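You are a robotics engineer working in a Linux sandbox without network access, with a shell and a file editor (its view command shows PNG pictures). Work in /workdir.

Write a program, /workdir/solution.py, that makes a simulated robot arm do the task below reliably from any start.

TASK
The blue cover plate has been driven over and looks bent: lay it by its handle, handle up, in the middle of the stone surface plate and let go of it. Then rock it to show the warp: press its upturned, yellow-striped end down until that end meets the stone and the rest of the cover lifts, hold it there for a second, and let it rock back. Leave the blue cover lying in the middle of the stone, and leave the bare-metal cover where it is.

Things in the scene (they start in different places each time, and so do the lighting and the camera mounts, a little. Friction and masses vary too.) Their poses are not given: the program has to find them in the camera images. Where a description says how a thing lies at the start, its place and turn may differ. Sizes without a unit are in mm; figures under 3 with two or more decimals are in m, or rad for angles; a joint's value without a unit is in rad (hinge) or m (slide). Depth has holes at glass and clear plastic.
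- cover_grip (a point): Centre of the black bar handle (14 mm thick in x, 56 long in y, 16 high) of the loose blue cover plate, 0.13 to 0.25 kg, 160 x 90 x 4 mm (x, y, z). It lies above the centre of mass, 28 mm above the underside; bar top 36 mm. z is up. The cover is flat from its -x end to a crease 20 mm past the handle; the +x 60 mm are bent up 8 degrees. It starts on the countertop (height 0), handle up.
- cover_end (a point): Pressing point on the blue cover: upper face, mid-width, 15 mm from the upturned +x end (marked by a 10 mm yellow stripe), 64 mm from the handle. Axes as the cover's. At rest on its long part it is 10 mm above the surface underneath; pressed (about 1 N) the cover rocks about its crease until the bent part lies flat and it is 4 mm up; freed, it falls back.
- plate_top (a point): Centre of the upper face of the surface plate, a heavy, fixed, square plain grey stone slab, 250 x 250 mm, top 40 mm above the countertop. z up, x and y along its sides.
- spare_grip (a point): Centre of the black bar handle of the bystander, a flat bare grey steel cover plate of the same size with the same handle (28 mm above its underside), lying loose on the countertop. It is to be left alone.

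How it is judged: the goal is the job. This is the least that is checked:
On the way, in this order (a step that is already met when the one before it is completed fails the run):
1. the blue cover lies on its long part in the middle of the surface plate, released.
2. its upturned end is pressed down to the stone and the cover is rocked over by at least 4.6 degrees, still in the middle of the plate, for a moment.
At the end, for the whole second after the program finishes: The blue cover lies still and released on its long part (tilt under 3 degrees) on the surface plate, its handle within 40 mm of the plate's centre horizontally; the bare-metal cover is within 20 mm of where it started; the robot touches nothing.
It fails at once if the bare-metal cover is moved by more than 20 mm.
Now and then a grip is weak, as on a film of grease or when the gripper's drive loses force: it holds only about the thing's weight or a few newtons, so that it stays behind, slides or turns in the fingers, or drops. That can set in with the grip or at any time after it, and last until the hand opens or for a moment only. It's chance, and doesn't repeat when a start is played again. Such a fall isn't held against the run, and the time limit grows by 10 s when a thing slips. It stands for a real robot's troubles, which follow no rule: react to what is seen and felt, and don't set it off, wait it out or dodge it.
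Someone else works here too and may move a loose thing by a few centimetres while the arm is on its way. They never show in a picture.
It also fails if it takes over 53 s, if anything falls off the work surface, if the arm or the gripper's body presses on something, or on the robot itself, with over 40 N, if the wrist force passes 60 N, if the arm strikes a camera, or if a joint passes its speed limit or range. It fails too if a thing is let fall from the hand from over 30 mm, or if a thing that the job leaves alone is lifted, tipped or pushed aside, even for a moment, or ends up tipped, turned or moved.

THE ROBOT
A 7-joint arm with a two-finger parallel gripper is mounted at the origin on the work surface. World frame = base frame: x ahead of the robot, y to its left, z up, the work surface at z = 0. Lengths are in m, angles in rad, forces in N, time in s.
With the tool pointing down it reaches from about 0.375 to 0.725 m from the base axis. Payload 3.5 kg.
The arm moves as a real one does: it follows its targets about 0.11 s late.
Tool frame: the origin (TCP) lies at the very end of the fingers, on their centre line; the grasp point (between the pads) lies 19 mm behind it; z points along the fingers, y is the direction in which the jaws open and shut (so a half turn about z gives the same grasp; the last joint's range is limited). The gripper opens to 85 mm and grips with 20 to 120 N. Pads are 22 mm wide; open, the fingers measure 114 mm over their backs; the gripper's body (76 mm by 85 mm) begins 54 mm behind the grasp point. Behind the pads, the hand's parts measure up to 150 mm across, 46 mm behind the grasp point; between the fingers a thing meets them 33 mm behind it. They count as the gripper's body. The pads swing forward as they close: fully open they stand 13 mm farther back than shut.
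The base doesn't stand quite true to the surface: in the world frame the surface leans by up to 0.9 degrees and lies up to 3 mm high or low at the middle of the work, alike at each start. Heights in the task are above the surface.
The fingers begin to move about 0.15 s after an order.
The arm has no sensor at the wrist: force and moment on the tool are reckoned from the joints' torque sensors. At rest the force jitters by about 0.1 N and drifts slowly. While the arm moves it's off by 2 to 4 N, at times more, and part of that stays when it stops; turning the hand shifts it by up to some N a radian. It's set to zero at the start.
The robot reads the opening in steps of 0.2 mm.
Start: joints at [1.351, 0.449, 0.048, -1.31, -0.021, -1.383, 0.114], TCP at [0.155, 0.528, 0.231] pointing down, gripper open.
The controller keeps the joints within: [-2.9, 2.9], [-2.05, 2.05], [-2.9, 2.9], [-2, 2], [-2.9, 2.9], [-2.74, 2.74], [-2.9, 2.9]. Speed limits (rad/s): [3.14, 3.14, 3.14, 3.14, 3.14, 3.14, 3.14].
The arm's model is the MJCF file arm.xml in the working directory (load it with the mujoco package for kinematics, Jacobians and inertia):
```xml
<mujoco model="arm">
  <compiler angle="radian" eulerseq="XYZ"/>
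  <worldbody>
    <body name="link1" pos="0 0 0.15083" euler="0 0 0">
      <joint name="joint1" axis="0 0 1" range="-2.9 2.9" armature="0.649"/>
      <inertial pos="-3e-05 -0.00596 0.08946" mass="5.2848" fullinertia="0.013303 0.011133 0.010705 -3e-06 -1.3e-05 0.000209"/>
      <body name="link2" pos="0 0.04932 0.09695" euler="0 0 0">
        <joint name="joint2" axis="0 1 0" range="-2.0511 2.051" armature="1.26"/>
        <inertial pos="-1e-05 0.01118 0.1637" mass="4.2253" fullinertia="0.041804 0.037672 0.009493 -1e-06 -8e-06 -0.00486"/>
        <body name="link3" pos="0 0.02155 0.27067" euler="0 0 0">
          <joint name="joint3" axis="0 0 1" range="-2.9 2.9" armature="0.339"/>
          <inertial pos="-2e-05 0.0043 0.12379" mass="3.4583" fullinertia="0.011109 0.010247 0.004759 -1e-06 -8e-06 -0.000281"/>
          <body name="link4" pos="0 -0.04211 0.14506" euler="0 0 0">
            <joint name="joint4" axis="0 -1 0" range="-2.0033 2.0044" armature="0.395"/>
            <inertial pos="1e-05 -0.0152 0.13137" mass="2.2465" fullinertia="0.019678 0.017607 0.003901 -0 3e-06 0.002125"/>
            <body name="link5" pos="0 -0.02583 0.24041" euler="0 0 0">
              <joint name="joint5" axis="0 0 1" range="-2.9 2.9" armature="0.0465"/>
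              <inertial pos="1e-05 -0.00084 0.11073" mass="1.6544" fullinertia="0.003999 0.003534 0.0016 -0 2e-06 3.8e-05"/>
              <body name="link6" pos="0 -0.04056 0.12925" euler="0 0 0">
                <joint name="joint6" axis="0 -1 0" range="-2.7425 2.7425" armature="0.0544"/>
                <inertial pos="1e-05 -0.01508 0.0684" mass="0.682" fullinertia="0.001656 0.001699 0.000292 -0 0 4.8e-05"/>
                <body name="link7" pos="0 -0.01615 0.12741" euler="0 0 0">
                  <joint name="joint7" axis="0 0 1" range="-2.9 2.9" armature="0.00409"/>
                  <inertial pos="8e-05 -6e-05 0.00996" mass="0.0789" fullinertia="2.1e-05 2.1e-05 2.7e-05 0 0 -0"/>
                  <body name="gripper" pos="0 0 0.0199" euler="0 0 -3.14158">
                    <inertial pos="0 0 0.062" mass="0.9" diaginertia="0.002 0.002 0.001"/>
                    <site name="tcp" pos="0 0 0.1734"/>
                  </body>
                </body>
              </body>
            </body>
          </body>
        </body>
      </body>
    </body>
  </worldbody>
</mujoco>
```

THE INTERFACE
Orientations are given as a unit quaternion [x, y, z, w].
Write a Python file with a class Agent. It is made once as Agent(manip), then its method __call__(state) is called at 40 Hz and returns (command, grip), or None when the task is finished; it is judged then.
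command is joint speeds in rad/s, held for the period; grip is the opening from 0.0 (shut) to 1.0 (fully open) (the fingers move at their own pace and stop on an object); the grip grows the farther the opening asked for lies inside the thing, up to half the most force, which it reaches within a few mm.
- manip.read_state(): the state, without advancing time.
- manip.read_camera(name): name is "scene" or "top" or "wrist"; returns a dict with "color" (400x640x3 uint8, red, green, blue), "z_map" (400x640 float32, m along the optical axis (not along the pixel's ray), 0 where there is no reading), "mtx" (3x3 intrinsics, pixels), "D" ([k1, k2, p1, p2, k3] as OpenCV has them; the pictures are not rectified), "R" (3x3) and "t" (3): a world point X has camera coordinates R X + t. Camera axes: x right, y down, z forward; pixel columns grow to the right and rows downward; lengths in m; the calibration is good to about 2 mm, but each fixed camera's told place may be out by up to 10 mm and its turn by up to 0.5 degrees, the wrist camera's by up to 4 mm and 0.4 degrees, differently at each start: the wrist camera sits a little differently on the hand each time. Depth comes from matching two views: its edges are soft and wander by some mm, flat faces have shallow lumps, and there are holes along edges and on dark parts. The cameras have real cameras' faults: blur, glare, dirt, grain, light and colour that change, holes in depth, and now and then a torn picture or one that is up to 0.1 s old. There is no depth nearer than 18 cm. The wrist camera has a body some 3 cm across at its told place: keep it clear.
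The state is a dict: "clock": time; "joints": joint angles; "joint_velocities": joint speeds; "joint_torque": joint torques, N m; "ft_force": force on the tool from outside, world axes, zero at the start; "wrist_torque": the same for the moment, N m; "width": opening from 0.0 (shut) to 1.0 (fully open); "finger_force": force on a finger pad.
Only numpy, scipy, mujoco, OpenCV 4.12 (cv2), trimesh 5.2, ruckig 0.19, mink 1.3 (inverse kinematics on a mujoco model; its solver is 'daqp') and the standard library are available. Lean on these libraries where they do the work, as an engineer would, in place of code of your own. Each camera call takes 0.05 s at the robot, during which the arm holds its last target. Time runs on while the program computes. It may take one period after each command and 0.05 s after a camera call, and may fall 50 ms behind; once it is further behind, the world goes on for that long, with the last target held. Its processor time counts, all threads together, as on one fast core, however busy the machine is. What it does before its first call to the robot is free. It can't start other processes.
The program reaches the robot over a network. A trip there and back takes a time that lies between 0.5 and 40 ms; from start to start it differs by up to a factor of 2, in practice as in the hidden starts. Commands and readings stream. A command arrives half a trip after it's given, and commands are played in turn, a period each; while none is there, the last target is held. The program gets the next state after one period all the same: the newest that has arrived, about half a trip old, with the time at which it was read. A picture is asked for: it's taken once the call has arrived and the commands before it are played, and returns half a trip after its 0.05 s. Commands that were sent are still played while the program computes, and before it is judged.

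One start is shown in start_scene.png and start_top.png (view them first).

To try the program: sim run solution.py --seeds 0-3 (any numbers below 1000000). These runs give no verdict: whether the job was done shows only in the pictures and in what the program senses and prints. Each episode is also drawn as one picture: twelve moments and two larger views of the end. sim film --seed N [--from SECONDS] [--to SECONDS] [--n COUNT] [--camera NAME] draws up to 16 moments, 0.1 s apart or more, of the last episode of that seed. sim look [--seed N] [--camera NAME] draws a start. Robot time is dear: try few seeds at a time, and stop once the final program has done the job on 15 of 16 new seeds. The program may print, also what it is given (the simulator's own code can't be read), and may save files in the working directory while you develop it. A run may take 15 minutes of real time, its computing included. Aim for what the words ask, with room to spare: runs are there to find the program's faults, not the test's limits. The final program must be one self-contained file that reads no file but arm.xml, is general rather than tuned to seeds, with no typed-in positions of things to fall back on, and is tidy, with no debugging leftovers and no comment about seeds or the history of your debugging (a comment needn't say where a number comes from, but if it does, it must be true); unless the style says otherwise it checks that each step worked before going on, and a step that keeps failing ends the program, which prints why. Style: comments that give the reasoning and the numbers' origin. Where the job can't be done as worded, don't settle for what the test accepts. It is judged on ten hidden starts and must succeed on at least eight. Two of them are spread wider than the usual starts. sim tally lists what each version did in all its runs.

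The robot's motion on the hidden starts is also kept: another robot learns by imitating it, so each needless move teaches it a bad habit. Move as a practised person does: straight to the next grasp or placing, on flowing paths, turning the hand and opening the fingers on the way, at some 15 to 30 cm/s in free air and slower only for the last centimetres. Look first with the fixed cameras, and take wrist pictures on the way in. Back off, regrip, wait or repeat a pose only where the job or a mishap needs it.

View /workdir/start_scene.png

View /workdir/start_top.png

```bash
cd /workdir; ls -la; cat arm.xml | head -5; sim --help; sim run --help; nproc
```

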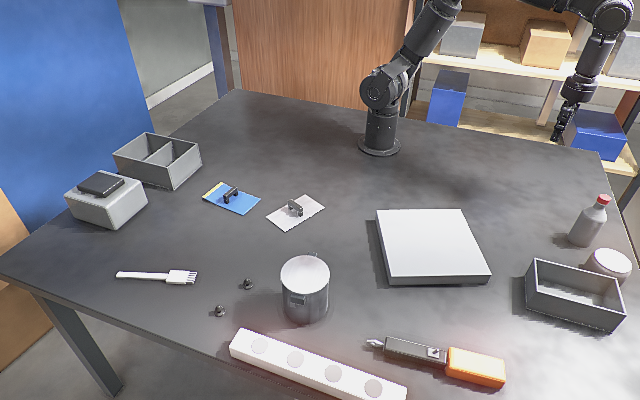

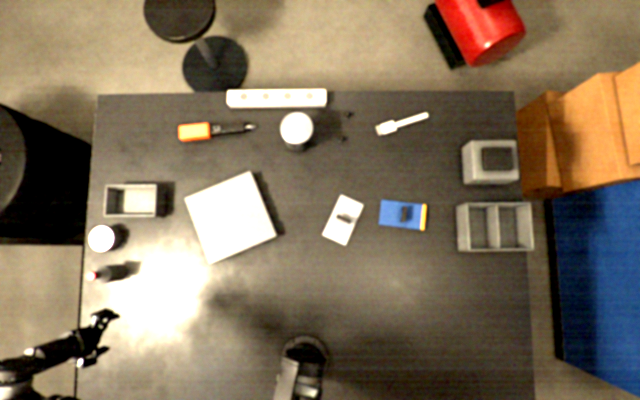

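```text
total 688
drwxr-xr-x  3 agent agent   4096 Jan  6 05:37 .
drwxr-xr-x 23 root  root    4096 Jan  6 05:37 ..
-rw-r--r--  1 agent agent   2422 Jan  1  1970 arm.xml
drwxr-xr-x  2 agent agent   4096 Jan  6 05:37 pics
-rw-r--r--  1 agent agent 352978 Jan  1  1970 start_scene.png
-rw-r--r--  1 agent agent 328676 Jan  1  1970 start_top.png
<mujoco model="arm">
  <compiler angle="radian" eulerseq="XYZ"/>
  <worldbody>
    <body name="link1" pos="0 0 0.15083" euler="0 0 0">
      <joint name="joint1" axis="0 0 1" range="-2.9 2.9" armature="0.649"/>
usage: sim [-h] {run,look,film,tally} ...

positional arguments:
  {run,look,film,tally}

options:
  -h, --help            show this help message and exit
usage: sim run [-h] [--seeds SEEDS] [--film] program

positional arguments:
  program

options:
  -h, --help     show this help message and exit
  --seeds SEEDS
  --film
4
```

```bash
cd /workdir; sim look --help; sim film --help; mkdir -p dev; cat > dev/grab.py <<'E'
import numpy as np, pickle, time, os
class Agent:
    def __init__(s, m):
        s.m=m
    def __call__(s, st):
        d={c:s.m.read_camera(c) for c in ("scene","top","wrist")}
        d['st']=st
        n=len([f for f in os.listdir('dev') if f.startswith('g') and f.endswith('.pkl')])
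        pickle.dump(d,open('dev/g%d.pkl'%n,'wb'))
        print(n,st)
        for c in ("scene","top","wrist"):
            print(c,d[c]['mtx'].round(1).tolist(),d[c]['D'],(-d[c]['R'].T@d[c]['t']).round(3),d[c]['R'].round(3).tolist())
        return None
E
sim run dev/grab.py --seeds 0-7; ls dev pics
```

```text
usage: sim look [-h] [--seed SEED] [--camera CAMERA]

options:
  -h, --help       show this help message and exit
  --seed SEED
  --camera CAMERA
usage: sim film [-h] [--seed SEED] [--from START] [--to STOP] [--n N]
                [--camera CAMERA]

options:
  -h, --help       show this help message and exit
  --seed SEED
  --from START
  --to STOP
  --n N
  --camera CAMERA
seed 0: ran (1.45 s)
  peaks (forces smoothed over 0.04 s; joint_speed as a share of its limit): {'wrist_N': 0.06, 'joint_speed': 0.0}
  printed:
    2 {'clock': 0.0, 'joints': array([ 1.35337065,  0.45129192,  0.05047359, -1.3099724 , -0.01755774,
           -1.38324574,  0.11444201]), 'joint_velocities': array([-1.85458971e-03, -5.80020270e-04, -1.55466068e-03,  3.49883911e-04,
            8.80096973e-04,  2.27090764e-03,  1.95862342e-05]), 'joint_torque': array([-1.28057287e-01, -3.29634439e+01, -2.28646037e+00,  1.76154722e+01,
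           -1.26865967e+00, -8.19618991e-01,  2.82766001e-02]), 'ft_force': array([0., 0., 0.]), 'wrist_torque': array([-0.00306018, -0.00197943, -0.00460299]), 'finger_force': 0.0, 'width': 1.0002810304449647}
    scene [[384.0, 0.0, 321.6], [0.0, 384.1, 200.0], [0.0, 0.0, 1.0]] [0. 0. 0. 0. 0.] [1.266 0.25  0.791] [[-0.384, 0.923, 0.02], [0.607, 0.269, -0.748], [-0.696, -0.275, -0.664]]
    top [[334.9, 0.0, 323.5], [0.0, 334.9, 208.6], [0.0, 0.0, 1.0]] [-0.0303  0.      0.      0.      0.    ] [ 0.377 -0.078  1.194] [[-0.01, -1.0, -0.008], [-0.993, 0.011, -0.12], [0.12, 0.007, -0.993]]
    wrist [[341.1, 0.0, 319.5], [0.0, 338.0, 199.5], [0.0, 0.0, 1.0]] [-0.18284  0.02     0.       0.       0.     ] [0.183 0.591 0.372] [[0.96, -0.279, -0.005], [-0.267, -0.925, 0.271], [-0.081, -0.259, -0.963]]
seed 1: ran (1.46 s)
  peaks (forces smoothed over 0.04 s; joint_speed as a share of its limit): {'wrist_N': 0.06, 'joint_speed': 0.0}
  printed:
    3 {'clock': 0.0, 'joints': array([ 1.353378  ,  0.45129864,  0.05046335, -1.3099797 , -0.01755566,
           -1.38322631,  0.11442749]), 'joint_velocities': array([-1.61431272e-03,  3.01972460e-05,  1.58021927e-03,  1.77135078e-03,
            1.08635236e-03,  1.02368249e-03,  4.90332647e-04]), 'joint_torque': array([-1.24449831e-01, -3.29366010e+01, -2.27355601e+00,  1.76474257e+01,
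           -1.24474836e+00, -8.09309437e-01,  2.78563125e-02]), 'ft_force': array([0., 0., 0.]), 'wrist_torque': array([ 0.00454228, -0.01039252,  0.00307473]), 'finger_force': 0.0, 'width': 1.0002810304449647}
    scene [[384.0, 0.0, 321.6], [0.0, 384.1, 200.0], [0.0, 0.0, 1.0]] [0. 0. 0. 0. 0.] [1.271 0.23  0.749] [[-0.353, 0.935, 0.018], [0.607, 0.244, -0.757], [-0.712, -0.256, -0.654]]
    top [[334.9, 0.0, 323.5], [0.0, 334.9, 208.6], [0.0, 0.0, 1.0]] [-0.0303  0.      0.      0.      0.    ] [ 0.354 -0.066  1.212] [[-0.02, -1.0, -0.016], [-0.991, 0.022, -0.129], [0.13, 0.013, -0.991]]
    wrist [[341.1, 0.0, 319.5], [0.0, 338.0, 199.5], [0.0, 0.0, 1.0]] [-0.18284  0.02     0.       0.       0.     ] [0.183 0.591 0.372] [[0.96, -0.279, -0.005], [-0.267, -0.925, 0.271], [-0.081, -0.259, -0.963]]
seed 2: ran (1.46 s)
  peaks (forces smoothed over 0.04 s; joint_speed as a share of its limit): {'wrist_N': 0.06, 'joint_speed': 0.0}
  printed:
    1 {'clock': 0.0, 'joints': array([ 1.35338788,  0.4512989 ,  0.05046807, -1.30997308, -0.01756365,
           -1.38322042,  0.11443239]), 'joint_velocities': array([ 8.12813554e-04,  6.85784462e-04,  7.90842444e-04, -8.48006239e-04,
            8.83513809e-04,  1.85283953e-04, -1.75833911e-05]), 'joint_torque': array([-1.28541543e-01, -3.29612398e+01, -2.31367485e+00,  1.76151795e+01,
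           -1.26130577e+00, -8.17797201e-01, -7.58237336e-04]), 'ft_force': array([0., 0., 0.]), 'wrist_torque': array([ 0.00114396,  0.0059681 , -0.00325045]), 'finger_force': 0.0, 'width': 1.0002810304449647}
    scene [[384.0, 0.0, 321.6], [0.0, 384.1, 200.0], [0.0, 0.0, 1.0]] [0. 0. 0. 0. 0.] [1.284 0.26  0.773] [[-0.384, 0.923, -0.005], [0.608, 0.249, -0.754], [-0.695, -0.293, -0.657]]
    top [[334.9, 0.0, 323.5], [0.0, 334.9, 208.6], [0.0, 0.0, 1.0]] [-0.0303  0.      0.      0.      0.    ] [ 0.369 -0.051  1.222] [[0.014, -1.0, 0.016], [-0.992, -0.016, -0.127], [0.127, -0.014, -0.992]]
    wrist [[341.1, 0.0, 319.5], [0.0, 338.0, 199.5], [0.0, 0.0, 1.0]] [-0.18284  0.02     0.       0.       0.     ] [0.183 0.591 0.372] [[0.96, -0.279, -0.005], [-0.267, -0.925, 0.271], [-0.081, -0.259, -0.963]]
seed 3: ran (1.45 s)
  peaks (forces smoothed over 0.04 s; joint_speed as a share of its limit): {'wrist_N': 0.06, 'joint_speed': 0.0}
  printed:
    0 {'clock': 0.0, 'joints': array([ 1.35338076,  0.45129757,  0.05046074, -1.30997391, -0.01754578,
           -1.38323018,  0.1144347 ]), 'joint_velocities': array([-4.48753001e-05,  1.01007484e-03, -5.18112998e-04, -4.65434887e-04,
            8.74519575e-05, -1.22330899e-03, -2.31859598e-04]), 'joint_torque': array([ -0.10128901, -32.94977693,  -2.29966046,  17.5906651 ,
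            -1.26200364,  -0.80221691,   0.03345854]), 'ft_force': array([0., 0., 0.]), 'wrist_torque': array([-0.00302308, -0.00420263, -0.00642655]), 'finger_force': 0.0, 'width': 1.0002810304449647}
    scene [[384.0, 0.0, 321.6], [0.0, 384.1, 200.0], [0.0, 0.0, 1.0]] [0. 0. 0. 0. 0.] [1.285 0.245 0.774] [[-0.378, 0.926, 0.002], [0.61, 0.251, -0.752], [-0.696, -0.283, -0.66]]
    top [[334.9, 0.0, 323.5], [0.0, 334.9, 208.6], [0.0, 0.0, 1.0]] [-0.0303  0.      0.      0.      0.    ] [ 0.382 -0.068  1.222] [[0.023, -1.0, -0.015], [-0.995, -0.022, -0.095], [0.095, 0.017, -0.995]]
    wrist [[341.1, 0.0, 319.5], [0.0, 338.0, 199.5], [0.0, 0.0, 1.0]] [-0.18284  0.02     0.       0.       0.     ] [0.183 0.591 0.372] [[0.96, -0.279, -0.005], [-0.267, -0.925, 0.271], [-0.081, -0.259, -0.963]]
seed 4: ran (1.45 s)
  peaks (forces smoothed over 0.04 s; joint_speed as a share of its limit): {'wrist_N': 0.06, 'joint_speed': 0.0}
  printed:
    4 {'clock': 0.0, 'joints': array([ 1.35337973,  0.45129895,  0.050466  , -1.30996803, -0.01755413,
           -1.38323068,  0.11441877]), 'joint_velocities': array([-0.00068654, -0.00062918, -0.0009482 ,  0.0007374 ,  0.00071764,
           -0.00055269, -0.00023612]), 'joint_torque': array([-1.18908503e-01, -3.29829639e+01, -2.30946973e+00,  1.76201021e+01,
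           -1.27421480e+00, -7.82459073e-01, -7.26092583e-03]), 'ft_force': array([0., 0., 0.]), 'wrist_torque': array([ 0.01193679, -0.0085735 ,  0.01281874]), 'finger_force': 0.0, 'width': 1.0002810304449647}
    scene [[384.0, 0.0, 321.6], [0.0, 384.1, 200.0], [0.0, 0.0, 1.0]] [0. 0. 0. 0. 0.] [1.282 0.269 0.778] [[-0.366, 0.931, 0.004], [0.596, 0.237, -0.767], [-0.715, -0.279, -0.641]]
    top [[334.9, 0.0, 323.5], [0.0, 334.9, 208.6], [0.0, 0.0, 1.0]] [-0.0303  0.      0.      0.      0.    ] [ 0.356 -0.08   1.213] [[0.009, -1.0, -0.024], [-0.991, -0.006, -0.132], [0.132, 0.025, -0.991]]
    wrist [[341.1, 0.0, 319.5], [0.0, 338.0, 199.5], [0.0, 0.0, 1.0]] [-0.18284  0.02     0.       0.       0.     ] [0.183 0.591 0.372] [[0.96, -0.279, -0.005], [-0.267, -0.925, 0.271], [-0.081, -0.259, -0.963]]
seed 5: ran (1.45 s)
  peaks (forces smoothed over 0.04 s; joint_speed as a share of its limit): {'wrist_N': 0.06, 'joint_speed': 0.0}
  printed:
    6 {'clock': 0.0, 'joints': array([ 1.35338131,  0.45129117,  0.05046409, -1.30998511, -0.01755274,
           -1.38323991,  0.11441655]), 'joint_velocities': array([-0.00101739, -0.00135603,  0.00030581,  0.00032427,  0.00081172,
           -0.00229591, -0.00118878]), 'joint_torque': array([ -0.1077124 , -32.98948354,  -2.28486779,  17.57830948,
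            -1.27905867,  -0.82446359,   0.03923078]), 'ft_force': array([0., 0., 0.]), 'wrist_torque': array([-0.00100879,  0.00270023,  0.00432849]), 'finger_force': 0.0, 'width': 1.0002810304449647}
    scene [[384.0, 0.0, 321.6], [0.0, 384.1, 200.0], [0.0, 0.0, 1.0]] [0. 0. 0. 0. 0.] [1.275 0.241 0.775] [[-0.399, 0.917, 0.026], [0.594, 0.28, -0.754], [-0.699, -0.286, -0.656]]
    top [[334.9, 0.0, 323.5], [0.0, 334.9, 208.6], [0.0, 0.0, 1.0]] [-0.0303  0.      0.      0.      0.    ] [ 0.366 -0.056  1.202] [[-0.019, -1.0, 0.008], [-0.993, 0.018, -0.117], [0.117, -0.01, -0.993]]
    wrist [[341.1, 0.0, 319.5], [0.0, 338.0, 199.5], [0.0, 0.0, 1.0]] [-0.18284  0.02     0.       0.       0.     ] [0.183 0.591 0.372] [[0.96, -0.279, -0.005], [-0.267, -0.925, 0.271], [-0.081, -0.259, -0.963]]
seed 6: ran (1.46 s)
  peaks (forces smoothed over 0.04 s; joint_speed as a share of its limit): {'wrist_N': 0.06, 'joint_speed': 0.0}
  printed:
    5 {'clock': 0.0, 'joints': array([ 1.35336999,  0.45128996,  0.05046382, -1.30997706, -0.01756609,
           -1.38322169,  0.11442925]), 'joint_velocities': array([-1.03143371e-04, -7.57813053e-04, -7.18194579e-04,  8.58941440e-04,
            4.21881466e-04, -6.53075959e-04, -8.05134189e-05]), 'joint_torque': array([-9.61444232e-02, -3.29379920e+01, -2.28531481e+00,  1.76202876e+01,
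           -1.29091986e+00, -8.04037890e-01,  9.11512502e-03]), 'ft_force': array([0., 0., 0.]), 'wrist_torque': array([0.00525152, 0.00191108, 0.00243569]), 'finger_force': 0.0, 'width': 1.0002810304449647}
    scene [[384.0, 0.0, 321.6], [0.0, 384.1, 200.0], [0.0, 0.0, 1.0]] [0. 0. 0. 0. 0.] [1.269 0.248 0.783] [[-0.37, 0.929, 0.011], [0.614, 0.254, -0.747], [-0.697, -0.27, -0.665]]
    top [[334.9, 0.0, 323.5], [0.0, 334.9, 208.6], [0.0, 0.0, 1.0]] [-0.0303  0.      0.      0.      0.    ] [ 0.392 -0.081  1.207] [[0.014, -1.0, -0.005], [-0.994, -0.014, -0.106], [0.106, 0.006, -0.994]]
    wrist [[341.1, 0.0, 319.5], [0.0, 338.0, 199.5], [0.0, 0.0, 1.0]] [-0.18284  0.02     0.       0.       0.     ] [0.183 0.591 0.372] [[0.96, -0.279, -0.005], [-0.267, -0.925, 0.271], [-0.081, -0.259, -0.963]]
seed 7: ran (1.45 s)
  peaks (forces smoothed over 0.04 s; joint_speed as a share of its limit): {'wrist_N': 0.06, 'joint_speed': 0.0}
  printed:
    7 {'clock': 0.0, 'joints': array([ 1.35337268,  0.4512992 ,  0.05046226, -1.30998793, -0.01755407,
           -1.38323753,  0.11442886]), 'joint_velocities': array([-0.00013708,  0.00024471,  0.00115456, -0.0005918 ,  0.00069294,
            0.00041928, -0.00085143]), 'joint_torque': array([-7.29783246e-02, -3.29798528e+01, -2.32995869e+00,  1.76451279e+01,
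           -1.27618844e+00, -8.48477841e-01,  3.02494962e-02]), 'ft_force': array([0., 0., 0.]), 'wrist_torque': array([-0.00641039,  0.00429294,  0.01162985]), 'finger_force': 0.0, 'width': 1.0002810304449647}
    scene [[384.0, 0.0, 321.6], [0.0, 384.1, 200.0], [0.0, 0.0, 1.0]] [0. 0. 0. 0. 0.] [1.259 0.237 0.749] [[-0.366, 0.931, -0.008], [0.607, 0.233, -0.76], [-0.705, -0.283, -0.65]]
    top [[334.9, 0.0, 323.5], [0.0, 334.9, 208.6], [0.0, 0.0, 1.0]] [-0.0303  0.      0.      0.      0.    ] [ 0.35  -0.078  1.197] [[0.031, -0.999, -0.022], [-0.99, -0.028, -0.137], [0.136, 0.026, -0.99]]
    wrist [[341.1, 0.0, 319.5], [0.0, 338.0, 199.5], [0.0, 0.0, 1.0]] [-0.18284  0.02     0.       0.       0.     ] [0.183 0.591 0.372] [[0.96, -0.279, -0.005], [-0.267, -0.925, 0.271], [-0.081, -0.259, -0.963]]
8 run
dev:
g0.pkl
g1.pkl
g2.pkl
g3.pkl
g4.pkl
g5.pkl
g6.pkl
g7.pkl
grab.py

pics:
```

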